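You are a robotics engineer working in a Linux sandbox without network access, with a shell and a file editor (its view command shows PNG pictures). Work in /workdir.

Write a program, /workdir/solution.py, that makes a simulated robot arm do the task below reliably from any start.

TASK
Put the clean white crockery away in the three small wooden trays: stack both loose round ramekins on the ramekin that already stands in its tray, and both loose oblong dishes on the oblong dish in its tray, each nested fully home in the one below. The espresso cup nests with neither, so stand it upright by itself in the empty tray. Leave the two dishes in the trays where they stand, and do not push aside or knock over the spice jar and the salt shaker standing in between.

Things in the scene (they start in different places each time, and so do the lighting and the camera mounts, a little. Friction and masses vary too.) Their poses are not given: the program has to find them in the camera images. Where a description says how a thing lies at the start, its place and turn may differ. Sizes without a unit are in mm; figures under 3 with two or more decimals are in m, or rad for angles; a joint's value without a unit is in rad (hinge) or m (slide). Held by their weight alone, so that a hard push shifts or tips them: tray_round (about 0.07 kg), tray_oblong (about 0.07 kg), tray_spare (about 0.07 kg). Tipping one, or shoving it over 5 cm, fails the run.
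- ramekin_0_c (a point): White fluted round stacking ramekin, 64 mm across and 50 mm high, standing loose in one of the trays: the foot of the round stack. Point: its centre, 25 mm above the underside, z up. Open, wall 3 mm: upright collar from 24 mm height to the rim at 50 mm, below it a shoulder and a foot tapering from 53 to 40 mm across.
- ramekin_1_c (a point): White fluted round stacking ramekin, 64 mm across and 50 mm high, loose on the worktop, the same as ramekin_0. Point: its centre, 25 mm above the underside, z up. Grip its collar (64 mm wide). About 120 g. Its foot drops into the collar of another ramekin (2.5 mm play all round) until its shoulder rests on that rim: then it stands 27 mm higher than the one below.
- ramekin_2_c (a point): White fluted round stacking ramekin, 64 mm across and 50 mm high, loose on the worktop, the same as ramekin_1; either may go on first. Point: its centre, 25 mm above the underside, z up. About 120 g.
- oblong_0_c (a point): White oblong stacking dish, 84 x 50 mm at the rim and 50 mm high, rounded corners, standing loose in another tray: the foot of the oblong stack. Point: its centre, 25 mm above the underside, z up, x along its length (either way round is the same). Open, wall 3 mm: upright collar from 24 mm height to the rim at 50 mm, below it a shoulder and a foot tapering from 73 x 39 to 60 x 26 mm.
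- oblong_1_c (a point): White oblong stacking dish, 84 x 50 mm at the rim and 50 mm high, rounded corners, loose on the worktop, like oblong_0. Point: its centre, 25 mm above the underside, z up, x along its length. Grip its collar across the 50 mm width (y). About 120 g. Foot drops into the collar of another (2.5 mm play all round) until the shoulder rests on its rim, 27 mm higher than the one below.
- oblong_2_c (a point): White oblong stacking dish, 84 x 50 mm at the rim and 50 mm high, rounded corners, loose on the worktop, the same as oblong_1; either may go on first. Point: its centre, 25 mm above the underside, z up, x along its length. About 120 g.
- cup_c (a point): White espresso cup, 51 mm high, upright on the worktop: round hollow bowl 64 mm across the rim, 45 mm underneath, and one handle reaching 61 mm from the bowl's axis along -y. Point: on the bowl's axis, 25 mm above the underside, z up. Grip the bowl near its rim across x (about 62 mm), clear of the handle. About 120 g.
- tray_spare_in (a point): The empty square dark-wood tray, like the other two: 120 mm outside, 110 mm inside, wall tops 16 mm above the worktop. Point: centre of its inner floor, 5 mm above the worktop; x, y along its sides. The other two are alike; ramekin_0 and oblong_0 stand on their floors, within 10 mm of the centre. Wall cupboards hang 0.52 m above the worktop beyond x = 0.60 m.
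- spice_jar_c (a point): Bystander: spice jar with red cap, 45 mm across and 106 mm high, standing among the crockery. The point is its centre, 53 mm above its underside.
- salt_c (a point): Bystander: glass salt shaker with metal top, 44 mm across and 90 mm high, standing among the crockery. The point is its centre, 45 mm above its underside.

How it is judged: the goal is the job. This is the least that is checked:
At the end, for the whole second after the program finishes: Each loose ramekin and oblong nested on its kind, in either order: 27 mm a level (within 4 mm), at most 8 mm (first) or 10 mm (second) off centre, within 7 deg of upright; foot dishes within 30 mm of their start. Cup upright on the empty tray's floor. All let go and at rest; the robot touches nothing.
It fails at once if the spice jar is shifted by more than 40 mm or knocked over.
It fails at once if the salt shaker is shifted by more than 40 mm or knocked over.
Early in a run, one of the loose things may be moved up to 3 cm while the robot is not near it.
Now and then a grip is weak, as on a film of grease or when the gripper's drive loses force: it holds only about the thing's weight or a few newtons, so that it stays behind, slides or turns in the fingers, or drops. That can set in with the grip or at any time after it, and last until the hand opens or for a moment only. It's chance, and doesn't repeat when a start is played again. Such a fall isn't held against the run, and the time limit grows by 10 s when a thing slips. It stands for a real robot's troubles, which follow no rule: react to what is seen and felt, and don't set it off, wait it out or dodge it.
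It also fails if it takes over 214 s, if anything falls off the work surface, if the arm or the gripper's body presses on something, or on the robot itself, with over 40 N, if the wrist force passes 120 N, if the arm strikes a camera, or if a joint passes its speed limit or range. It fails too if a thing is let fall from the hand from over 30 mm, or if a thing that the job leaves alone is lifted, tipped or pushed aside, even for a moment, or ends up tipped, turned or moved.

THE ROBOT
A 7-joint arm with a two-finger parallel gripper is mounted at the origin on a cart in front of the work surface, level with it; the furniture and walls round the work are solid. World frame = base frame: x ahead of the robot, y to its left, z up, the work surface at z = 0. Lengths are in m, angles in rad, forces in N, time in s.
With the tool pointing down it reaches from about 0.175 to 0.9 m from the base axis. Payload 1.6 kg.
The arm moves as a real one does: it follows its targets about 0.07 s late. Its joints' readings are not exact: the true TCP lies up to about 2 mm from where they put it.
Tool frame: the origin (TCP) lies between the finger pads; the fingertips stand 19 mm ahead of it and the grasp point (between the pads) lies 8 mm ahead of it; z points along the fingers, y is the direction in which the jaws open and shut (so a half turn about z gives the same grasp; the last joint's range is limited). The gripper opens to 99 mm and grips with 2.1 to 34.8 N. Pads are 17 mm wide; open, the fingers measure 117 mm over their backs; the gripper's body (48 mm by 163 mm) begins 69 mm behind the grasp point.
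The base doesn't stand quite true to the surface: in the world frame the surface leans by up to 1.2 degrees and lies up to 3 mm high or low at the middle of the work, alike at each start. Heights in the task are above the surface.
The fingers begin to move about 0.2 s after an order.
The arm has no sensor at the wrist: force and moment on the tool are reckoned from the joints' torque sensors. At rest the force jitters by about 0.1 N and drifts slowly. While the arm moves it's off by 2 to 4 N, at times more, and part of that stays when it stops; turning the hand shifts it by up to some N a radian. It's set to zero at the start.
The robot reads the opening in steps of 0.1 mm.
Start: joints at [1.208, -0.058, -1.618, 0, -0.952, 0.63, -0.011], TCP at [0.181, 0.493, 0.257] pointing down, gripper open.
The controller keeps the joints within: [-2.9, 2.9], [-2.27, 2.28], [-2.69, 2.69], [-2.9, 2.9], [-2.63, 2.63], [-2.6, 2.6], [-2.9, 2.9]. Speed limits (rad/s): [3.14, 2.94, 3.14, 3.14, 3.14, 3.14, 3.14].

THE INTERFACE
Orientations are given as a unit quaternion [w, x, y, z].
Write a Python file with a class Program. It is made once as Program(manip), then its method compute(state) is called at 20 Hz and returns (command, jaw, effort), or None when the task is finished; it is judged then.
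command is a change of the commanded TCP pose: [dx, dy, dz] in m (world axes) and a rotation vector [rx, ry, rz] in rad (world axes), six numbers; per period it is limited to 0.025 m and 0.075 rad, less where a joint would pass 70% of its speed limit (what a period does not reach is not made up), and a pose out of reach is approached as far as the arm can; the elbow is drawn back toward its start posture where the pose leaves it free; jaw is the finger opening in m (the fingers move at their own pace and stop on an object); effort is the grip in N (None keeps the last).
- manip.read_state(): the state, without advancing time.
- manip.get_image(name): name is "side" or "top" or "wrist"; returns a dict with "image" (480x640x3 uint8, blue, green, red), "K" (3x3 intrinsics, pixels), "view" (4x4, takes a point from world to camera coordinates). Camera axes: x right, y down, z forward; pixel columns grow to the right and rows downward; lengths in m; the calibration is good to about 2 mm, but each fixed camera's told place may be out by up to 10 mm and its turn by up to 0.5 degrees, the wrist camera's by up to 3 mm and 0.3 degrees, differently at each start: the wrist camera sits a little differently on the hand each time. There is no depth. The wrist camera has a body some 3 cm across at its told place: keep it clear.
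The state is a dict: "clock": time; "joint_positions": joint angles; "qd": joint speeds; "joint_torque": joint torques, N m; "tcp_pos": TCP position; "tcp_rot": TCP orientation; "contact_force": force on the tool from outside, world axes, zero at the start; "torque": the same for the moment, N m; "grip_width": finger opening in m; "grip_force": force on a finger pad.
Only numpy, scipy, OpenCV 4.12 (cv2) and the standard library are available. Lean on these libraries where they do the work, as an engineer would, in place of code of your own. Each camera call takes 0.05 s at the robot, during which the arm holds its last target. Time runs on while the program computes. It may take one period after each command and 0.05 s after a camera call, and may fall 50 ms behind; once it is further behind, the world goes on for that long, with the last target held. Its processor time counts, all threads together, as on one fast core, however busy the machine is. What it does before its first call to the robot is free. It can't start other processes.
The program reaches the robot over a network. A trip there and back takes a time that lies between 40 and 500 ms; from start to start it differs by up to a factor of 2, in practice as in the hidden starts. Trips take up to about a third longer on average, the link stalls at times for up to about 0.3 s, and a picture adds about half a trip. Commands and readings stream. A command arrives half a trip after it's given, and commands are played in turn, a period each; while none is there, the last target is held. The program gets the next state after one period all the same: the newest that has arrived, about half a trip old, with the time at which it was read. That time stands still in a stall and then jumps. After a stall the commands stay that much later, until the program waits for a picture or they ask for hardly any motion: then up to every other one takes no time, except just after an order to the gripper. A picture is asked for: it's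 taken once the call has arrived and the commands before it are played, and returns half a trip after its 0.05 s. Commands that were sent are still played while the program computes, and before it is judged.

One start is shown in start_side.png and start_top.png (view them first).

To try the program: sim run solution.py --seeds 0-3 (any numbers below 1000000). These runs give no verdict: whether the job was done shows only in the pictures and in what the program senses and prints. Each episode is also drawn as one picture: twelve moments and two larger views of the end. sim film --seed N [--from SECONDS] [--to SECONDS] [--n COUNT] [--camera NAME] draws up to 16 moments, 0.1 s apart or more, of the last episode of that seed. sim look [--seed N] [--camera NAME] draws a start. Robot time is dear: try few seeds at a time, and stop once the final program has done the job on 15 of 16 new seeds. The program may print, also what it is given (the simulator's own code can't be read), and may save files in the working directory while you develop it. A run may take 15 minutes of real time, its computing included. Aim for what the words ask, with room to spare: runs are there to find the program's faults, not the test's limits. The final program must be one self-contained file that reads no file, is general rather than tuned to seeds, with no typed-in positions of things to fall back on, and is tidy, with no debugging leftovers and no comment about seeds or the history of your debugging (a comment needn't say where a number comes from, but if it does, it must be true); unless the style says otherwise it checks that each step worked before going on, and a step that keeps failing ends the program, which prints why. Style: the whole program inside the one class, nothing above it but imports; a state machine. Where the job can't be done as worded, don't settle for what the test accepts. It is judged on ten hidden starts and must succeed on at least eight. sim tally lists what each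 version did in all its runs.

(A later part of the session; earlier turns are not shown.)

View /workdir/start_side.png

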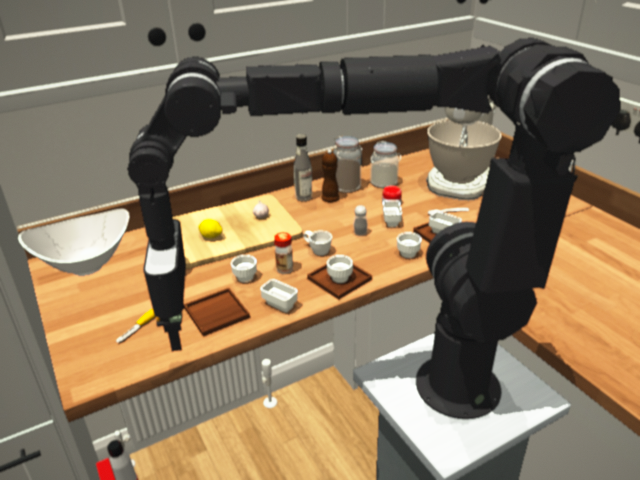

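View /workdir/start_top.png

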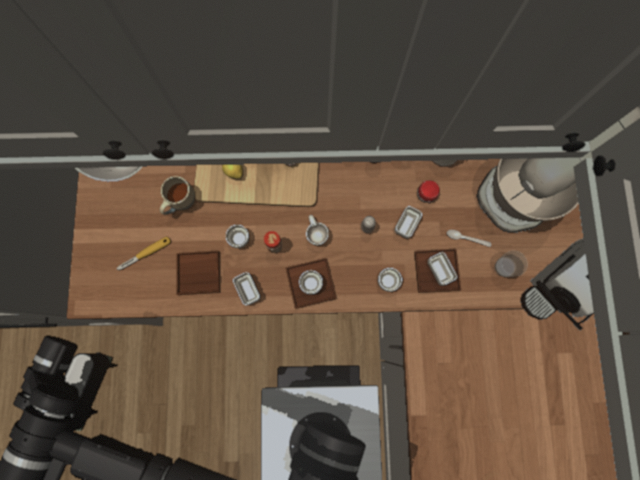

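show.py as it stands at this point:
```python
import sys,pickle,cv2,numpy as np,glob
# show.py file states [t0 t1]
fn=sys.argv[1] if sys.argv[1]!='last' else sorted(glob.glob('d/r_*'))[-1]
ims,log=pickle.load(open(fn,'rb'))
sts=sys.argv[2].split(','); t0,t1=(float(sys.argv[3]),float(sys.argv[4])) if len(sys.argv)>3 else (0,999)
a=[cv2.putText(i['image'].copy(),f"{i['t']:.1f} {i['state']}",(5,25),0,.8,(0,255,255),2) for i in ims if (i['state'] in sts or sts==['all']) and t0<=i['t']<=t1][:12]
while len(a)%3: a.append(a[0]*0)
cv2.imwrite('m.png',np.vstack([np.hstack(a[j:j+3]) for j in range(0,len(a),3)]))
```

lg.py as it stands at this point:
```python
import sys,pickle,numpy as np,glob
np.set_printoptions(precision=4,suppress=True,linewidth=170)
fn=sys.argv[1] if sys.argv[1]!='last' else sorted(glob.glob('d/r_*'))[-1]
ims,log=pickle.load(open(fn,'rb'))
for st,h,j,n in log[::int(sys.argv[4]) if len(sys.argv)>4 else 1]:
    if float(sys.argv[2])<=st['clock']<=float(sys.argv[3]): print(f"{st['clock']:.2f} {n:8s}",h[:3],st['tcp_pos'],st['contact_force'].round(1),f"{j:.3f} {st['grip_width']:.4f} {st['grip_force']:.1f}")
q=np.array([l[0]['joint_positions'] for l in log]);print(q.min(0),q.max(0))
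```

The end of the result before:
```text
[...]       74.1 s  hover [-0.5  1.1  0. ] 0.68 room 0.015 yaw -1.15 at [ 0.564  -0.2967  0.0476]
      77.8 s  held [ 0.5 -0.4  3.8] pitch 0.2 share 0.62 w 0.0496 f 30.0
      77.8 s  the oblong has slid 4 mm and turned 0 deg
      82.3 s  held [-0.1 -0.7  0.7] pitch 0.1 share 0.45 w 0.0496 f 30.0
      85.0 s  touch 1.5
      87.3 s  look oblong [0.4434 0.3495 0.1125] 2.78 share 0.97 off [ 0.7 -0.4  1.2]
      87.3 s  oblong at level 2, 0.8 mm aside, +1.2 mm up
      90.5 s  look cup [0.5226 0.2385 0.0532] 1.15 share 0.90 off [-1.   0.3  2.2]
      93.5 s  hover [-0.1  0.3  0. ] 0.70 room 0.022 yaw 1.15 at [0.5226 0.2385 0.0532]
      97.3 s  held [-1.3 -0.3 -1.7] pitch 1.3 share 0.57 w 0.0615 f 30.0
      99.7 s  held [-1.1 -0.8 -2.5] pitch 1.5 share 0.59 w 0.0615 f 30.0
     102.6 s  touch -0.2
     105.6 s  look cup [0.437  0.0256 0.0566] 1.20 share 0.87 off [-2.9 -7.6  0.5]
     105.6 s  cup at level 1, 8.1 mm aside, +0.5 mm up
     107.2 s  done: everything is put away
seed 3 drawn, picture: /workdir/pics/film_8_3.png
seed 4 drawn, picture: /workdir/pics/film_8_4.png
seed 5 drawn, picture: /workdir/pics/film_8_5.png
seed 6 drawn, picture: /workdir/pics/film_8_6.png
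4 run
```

```bash
cd /workdir; ls -la d; python3 show.py d/r_1799219771468.pkl all 60 90; sim film --seed 3 --from 70.5 --to 73 --n 12 --camera wrist
```

View /workdir/m.png

```bash
cd /workdir; python3 lg.py d/r_1799219771483.pkl 70.5 73.5
```

```text
total 125168
drwxr-xr-x 2 agent agent     4096 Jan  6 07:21 .
drwxr-xr-x 4 agent agent     4096 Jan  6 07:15 ..
-rw-r--r-- 1 agent agent  2765958 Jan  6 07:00 p0.pkl
-rw-r--r-- 1 agent agent 10379214 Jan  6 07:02 p1_1799218921173.pkl
-rw-r--r-- 1 agent agent 10385073 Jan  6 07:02 p1_1799218921820.pkl
-rw-r--r-- 1 agent agent 34164992 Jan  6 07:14 r_1799219314318.pkl
-rw-r--r-- 1 agent agent 37154465 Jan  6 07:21 r_1799219771468.pkl
-rw-r--r-- 1 agent agent 33303651 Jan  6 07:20 r_1799219771483.pkl
picture: /workdir/pics/part_0_3.png
```

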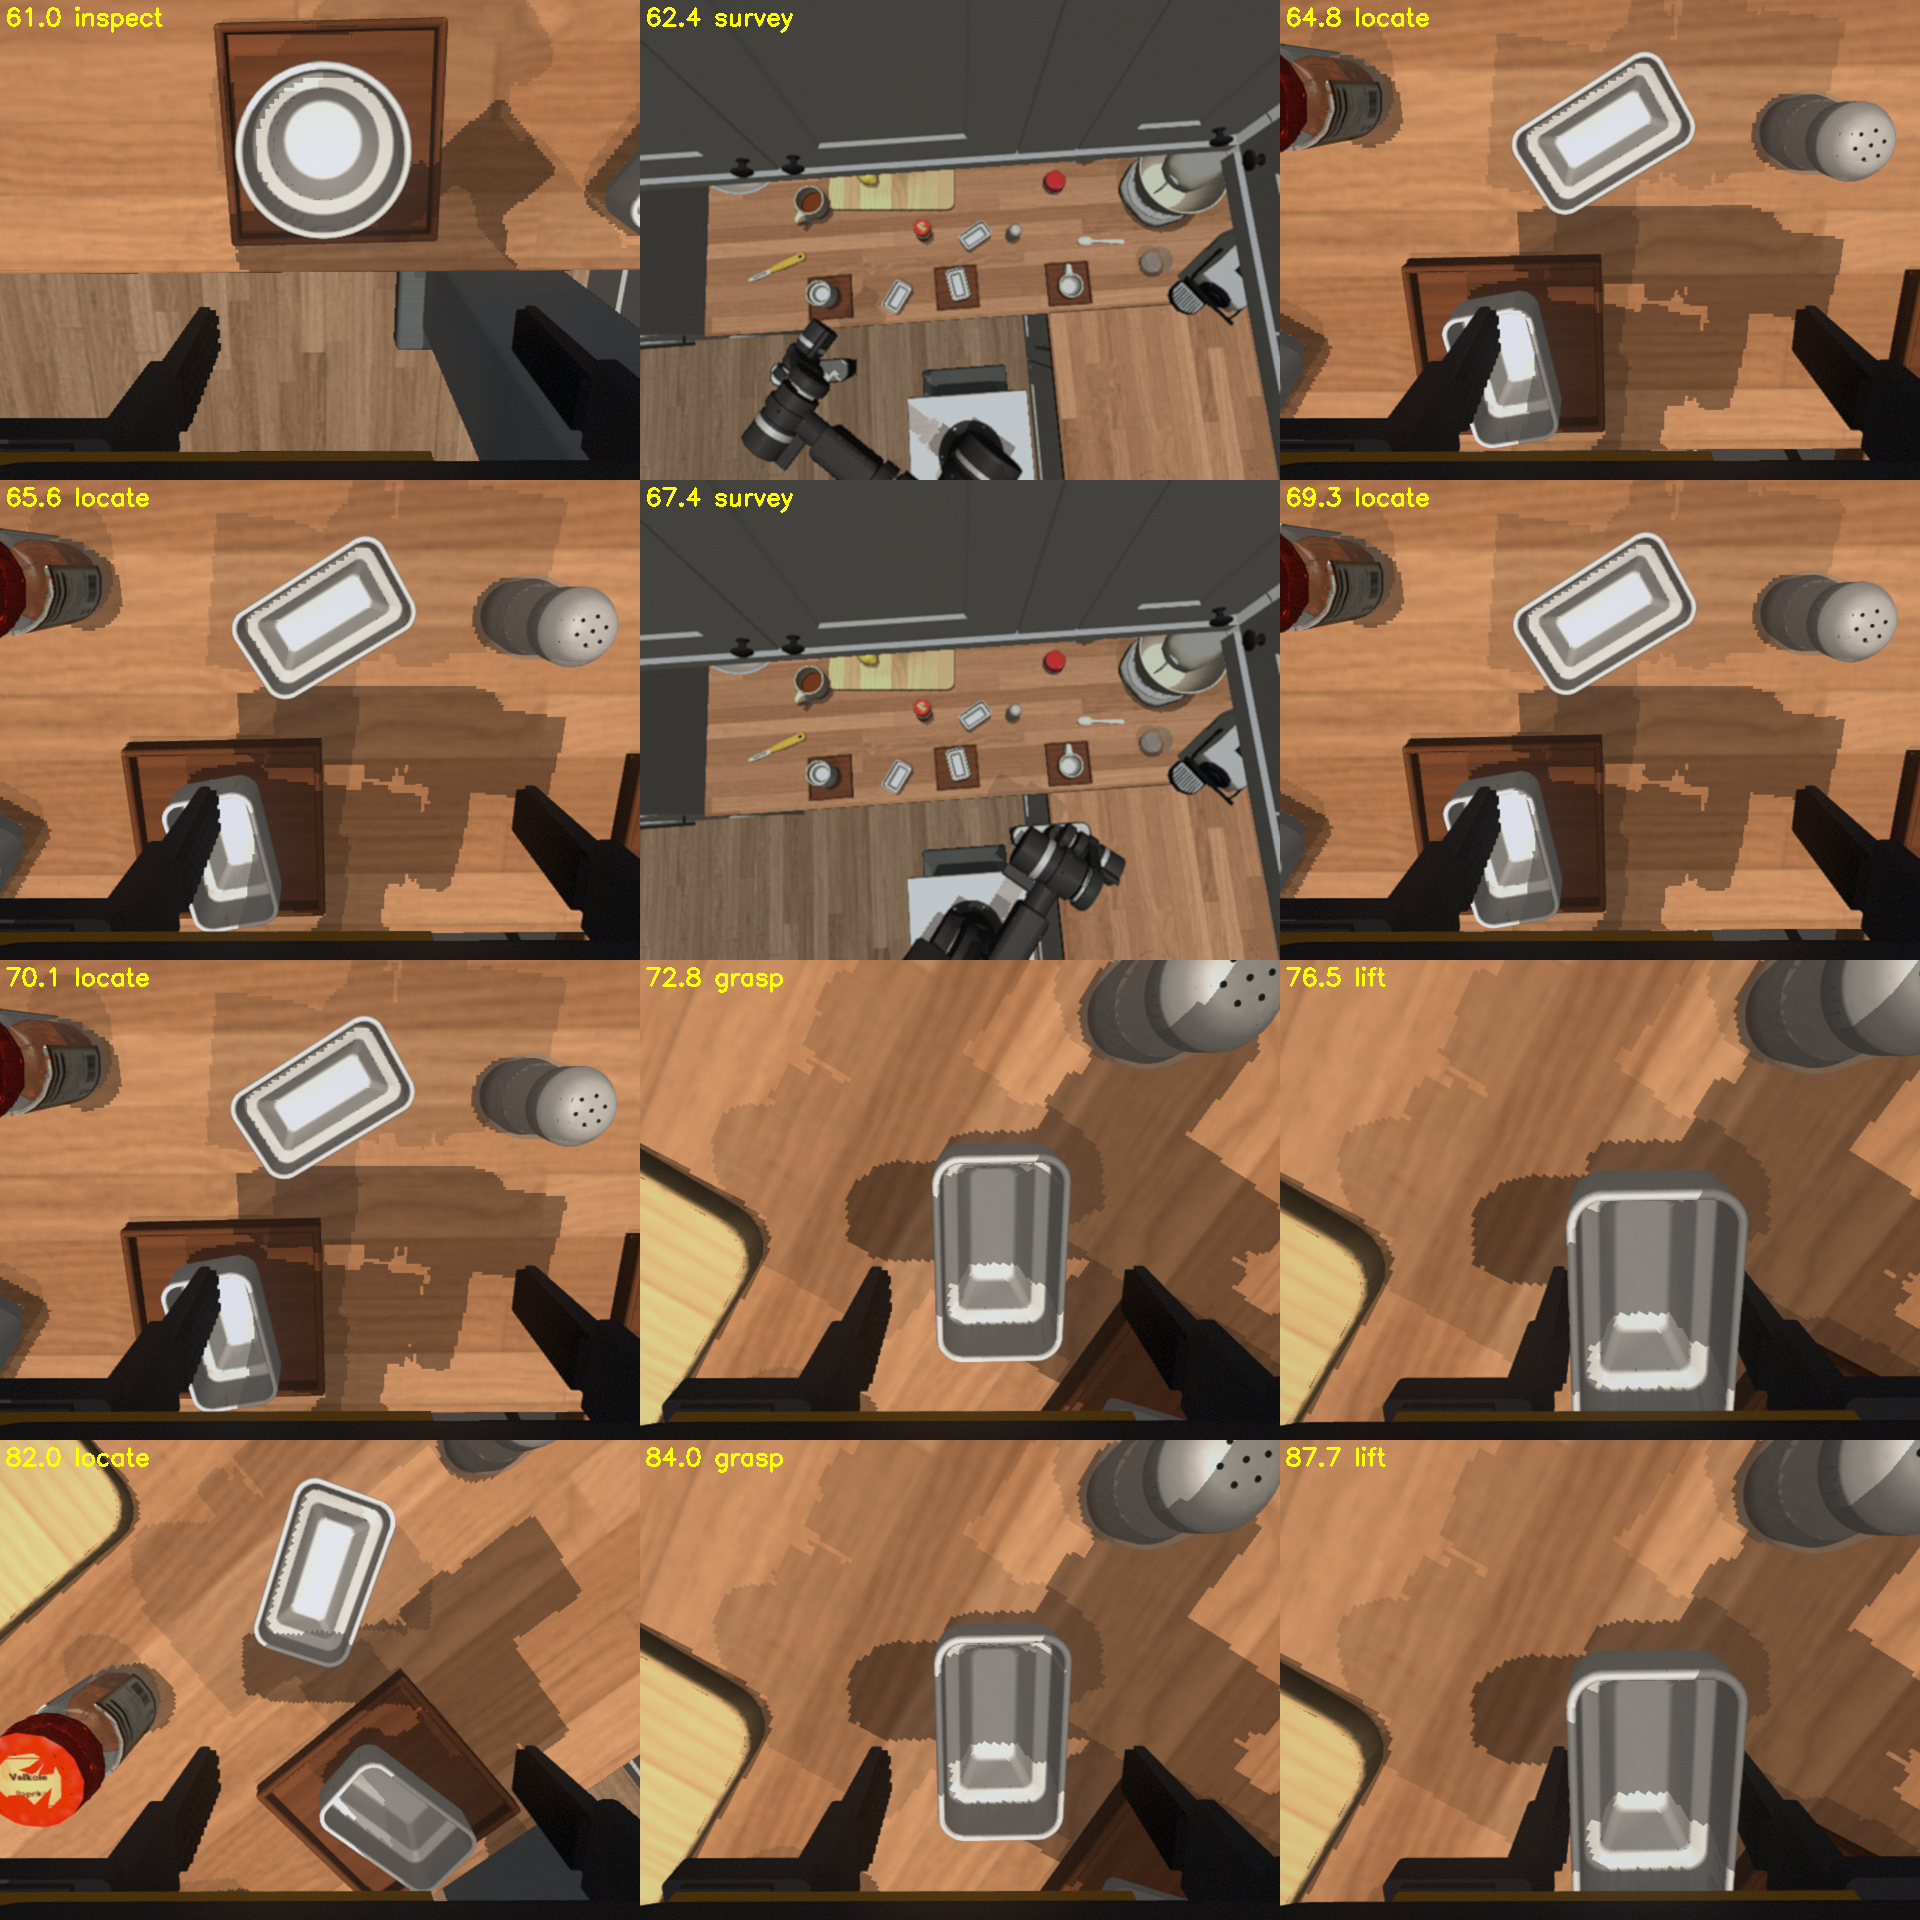

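```text
70.53 carry    [0.4738 0.1063 0.081 ] [0.4797 0.1737 0.0819] [-0.8 -0.1 -2.4] 0.000 0.0635 30.0
70.58 carry    [0.4742 0.0971 0.0884] [0.4785 0.1697 0.0811] [ 0.4  0.8 -3.1] 0.000 0.0635 30.0
70.63 carry    [0.4745 0.0886 0.0968] [0.4764 0.1617 0.0801] [-0.8  0.6 -2.8] 0.000 0.0635 30.0
70.68 carry    [0.4748 0.0802 0.1052] [0.4745 0.1523 0.0797] [ 0.3 -1.5 -3.4] 0.000 0.0635 30.0
70.72 carry    [0.4748 0.0717 0.1135] [0.4733 0.1432 0.0798] [-0.7 -1.1 -2.8] 0.000 0.0635 30.0
70.77 carry    [0.4744 0.0612 0.1184] [0.4726 0.1339 0.0801] [-0.2 -1.1 -1.5] 0.000 0.0635 30.0
70.83 carry    [0.4731 0.0494 0.1186] [0.4725 0.1211 0.0808] [-0.4 -1.4 -3.1] 0.000 0.0635 30.0
70.88 carry    [0.4709 0.0377 0.1186] [0.4727 0.1095 0.0817] [ 0.3 -1.3 -4.3] 0.000 0.0635 30.0
70.93 carry    [0.4676 0.0262 0.1186] [0.4718 0.0971 0.0861] [ 0.3 -1.2 -2.6] 0.000 0.0635 30.0
70.97 carry    [0.4633 0.0151 0.1186] [0.4715 0.0895 0.0919] [ 0.9 -2.2 -2.6] 0.000 0.0635 30.0
71.03 carry    [0.4582 0.0046 0.1186] [0.4722 0.0812 0.1007] [-0.6 -2.4 -3.3] 0.000 0.0635 30.0
71.08 carry    [ 0.4529 -0.0048  0.1186] [0.4735 0.073  0.11  ] [ 0.6 -1.3 -3. ] 0.000 0.0635 30.0
71.12 carry    [ 0.448  -0.0125  0.1186] [0.4749 0.0636 0.1176] [ 0.9 -0.7 -0.9] 0.000 0.0635 30.0
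71.17 carry    [ 0.4441 -0.0182  0.1186] [0.4755 0.0527 0.1215] [ 1.  -1.7 -0.4] 0.000 0.0635 30.0
71.22 carry    [ 0.4415 -0.0218  0.1186] [0.4736 0.0409 0.122 ] [ 1.6 -2.5 -2.4] 0.000 0.0635 30.0
71.28 carry    [ 0.4402 -0.0236  0.1186] [0.4697 0.0291 0.1207] [ 1.1 -1.6 -2.6] 0.000 0.0635 30.0
71.33 carry    [ 0.4399 -0.0239  0.1186] [0.4646 0.0177 0.1194] [ 0.7 -1.4 -2.7] 0.000 0.0635 30.0
71.37 place    [ 0.4399 -0.0239  0.1186] [0.46   0.0087 0.1186] [-0.6 -1.5 -3.2] 0.000 0.0635 30.0
71.42 place    [ 0.4399 -0.0239  0.1186] [ 0.4536 -0.0029  0.1183] [-1.1 -2.3 -1.9] 0.000 0.0635 30.0
71.47 place    [ 0.4399 -0.0239  0.1186] [ 0.4484 -0.0111  0.1185] [ 0.5 -2.2 -1.9] 0.000 0.0635 30.0
71.53 place    [ 0.4399 -0.0239  0.1186] [ 0.4435 -0.0183  0.1191] [-0.4 -2.3 -2.1] 0.000 0.0635 30.0
71.58 place    [ 0.4399 -0.0239  0.1186] [ 0.441  -0.0222  0.1196] [-0.2 -1.9 -2.5] 0.000 0.0635 30.0
72.04 place    [ 0.4399 -0.0239  0.1188] [ 0.4396 -0.0234  0.1182] [-0.6 -1.5 -2. ] 0.000 0.0635 30.0
72.09 place    [ 0.4399 -0.0239  0.1202] [ 0.4397 -0.0234  0.1183] [-0.7 -1.8 -2.1] 0.000 0.0635 30.0
72.14 place    [ 0.4399 -0.0239  0.1228] [ 0.4397 -0.0234  0.1185] [-0.5 -2.1 -1.9] 0.000 0.0635 30.0
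72.19 place    [ 0.4399 -0.0239  0.1265] [ 0.4398 -0.0234  0.1186] [-0.2 -1.9 -2. ] 0.000 0.0635 30.0
72.23 place    [ 0.4399 -0.0239  0.1309] [ 0.4398 -0.0234  0.1187] [-0.6 -1.6 -2.1] 0.000 0.0635 30.0
72.30 place    [ 0.4399 -0.0239  0.1353] [ 0.4399 -0.0234  0.1189] [-0.6 -1.7 -1.9] 0.000 0.0635 30.0
72.35 place    [ 0.4399 -0.0239  0.1397] [ 0.44   -0.0233  0.1189] [-0.7 -1.6 -2.1] 0.000 0.0635 30.0
72.39 place    [ 0.4399 -0.0239  0.1441] [ 0.4401 -0.0233  0.1192] [-0.7 -1.7 -2.2] 0.000 0.0635 30.0
72.44 place    [ 0.4399 -0.0239  0.1486] [ 0.4401 -0.0233  0.1202] [-0.7 -1.2 -2.6] 0.000 0.0635 30.0
72.50 place    [ 0.4399 -0.0239  0.153 ] [ 0.4397 -0.0233  0.1228] [-0.7 -0.8 -3. ] 0.000 0.0635 30.0
72.53 place    [ 0.4398 -0.0239  0.1574] [ 0.4396 -0.0233  0.1252] [-1.3 -1.3 -3.2] 0.000 0.0635 30.0
72.60 place    [ 0.4398 -0.0239  0.1618] [ 0.4399 -0.0233  0.1313] [-1.  -1.9 -3.6] 0.000 0.0635 30.0
72.64 place    [ 0.4398 -0.0239  0.1661] [ 0.4403 -0.0234  0.1355] [ 0.5 -2.6 -3.2] 0.000 0.0635 30.0
72.70 place    [ 0.4398 -0.0239  0.1699] [ 0.4407 -0.0234  0.1413] [ 0.4 -1.2 -2.1] 0.000 0.0635 30.0
72.74 place    [ 0.4398 -0.0239  0.1725] [ 0.4408 -0.0234  0.1453] [-1.6 -1.1 -1.2] 0.000 0.0635 30.0
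72.80 place    [ 0.4398 -0.0239  0.1738] [ 0.4407 -0.0234  0.1504] [-0.1 -0.7 -2.1] 0.000 0.0635 30.0
72.84 place    [ 0.4398 -0.0239  0.1741] [ 0.4405 -0.0234  0.1539] [-0.2 -2.4 -2.5] 0.000 0.0635 30.0
72.90 place    [ 0.4398 -0.0239  0.1741] [ 0.4403 -0.0234  0.1589] [-0.7 -3.1 -2.6] 0.000 0.0635 30.0
72.95 place    [ 0.4398 -0.0239  0.1741] [ 0.4402 -0.0233  0.1631] [-0.7 -1.5 -3.8] 0.000 0.0635 30.0
72.99 place    [ 0.4398 -0.0239  0.1741] [ 0.4402 -0.0233  0.1666] [ 0.5 -1.4 -3.2] 0.000 0.0635 30.0
73.04 place    [ 0.4398 -0.0239  0.1741] [ 0.4404 -0.0234  0.1704] [ 0.9 -2.7 -3. ] 0.000 0.0635 30.0
73.10 place    [ 0.4398 -0.0239  0.1741] [ 0.4407 -0.0234  0.1738] [ 1.1 -2.6 -3.4] 0.000 0.0635 30.0
73.14 place    [ 0.4398 -0.0239  0.1741] [ 0.4408 -0.0234  0.1751] [ 0.4 -2.3 -2.9] 0.000 0.0635 30.0
73.20 place    [ 0.4398 -0.0239  0.1741] [ 0.4407 -0.0235  0.1755] [-0.1 -2.2 -3.6] 0.000 0.0635 30.0
73.24 place    [ 0.4398 -0.0239  0.174 ] [ 0.4405 -0.0235  0.1754] [-0.2 -2.1 -3.2] 0.000 0.0635 30.0
73.30 place    [ 0.4398 -0.0239  0.1735] [ 0.4403 -0.0235  0.1751] [-0.5 -2.9 -3.3] 0.000 0.0635 30.0
73.33 place    [ 0.4398 -0.0239  0.1726] [ 0.4402 -0.0235  0.1749] [-0.5 -2.9 -3.4] 0.000 0.0635 30.0
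73.40 place    [ 0.4398 -0.0239  0.1712] [ 0.44   -0.0235  0.1747] [-0.7 -2.8 -3.4] 0.000 0.0635 30.0
73.44 place    [ 0.4398 -0.0239  0.1697] [ 0.44   -0.0235  0.1746] [-0.6 -3.2 -3.5] 0.000 0.0635 30.0
73.49 place    [ 0.4398 -0.0239  0.1681] [ 0.4399 -0.0235  0.1746] [-0.4 -3.1 -3.3] 0.000 0.0635 30.0
[-0.8838 -0.6365 -2.1832 -0.0009 -1.1728  0.3551 -1.5278] [ 1.2077  0.5568 -1.3269  0.0985 -0.6713  0.6365  0.8008]
```

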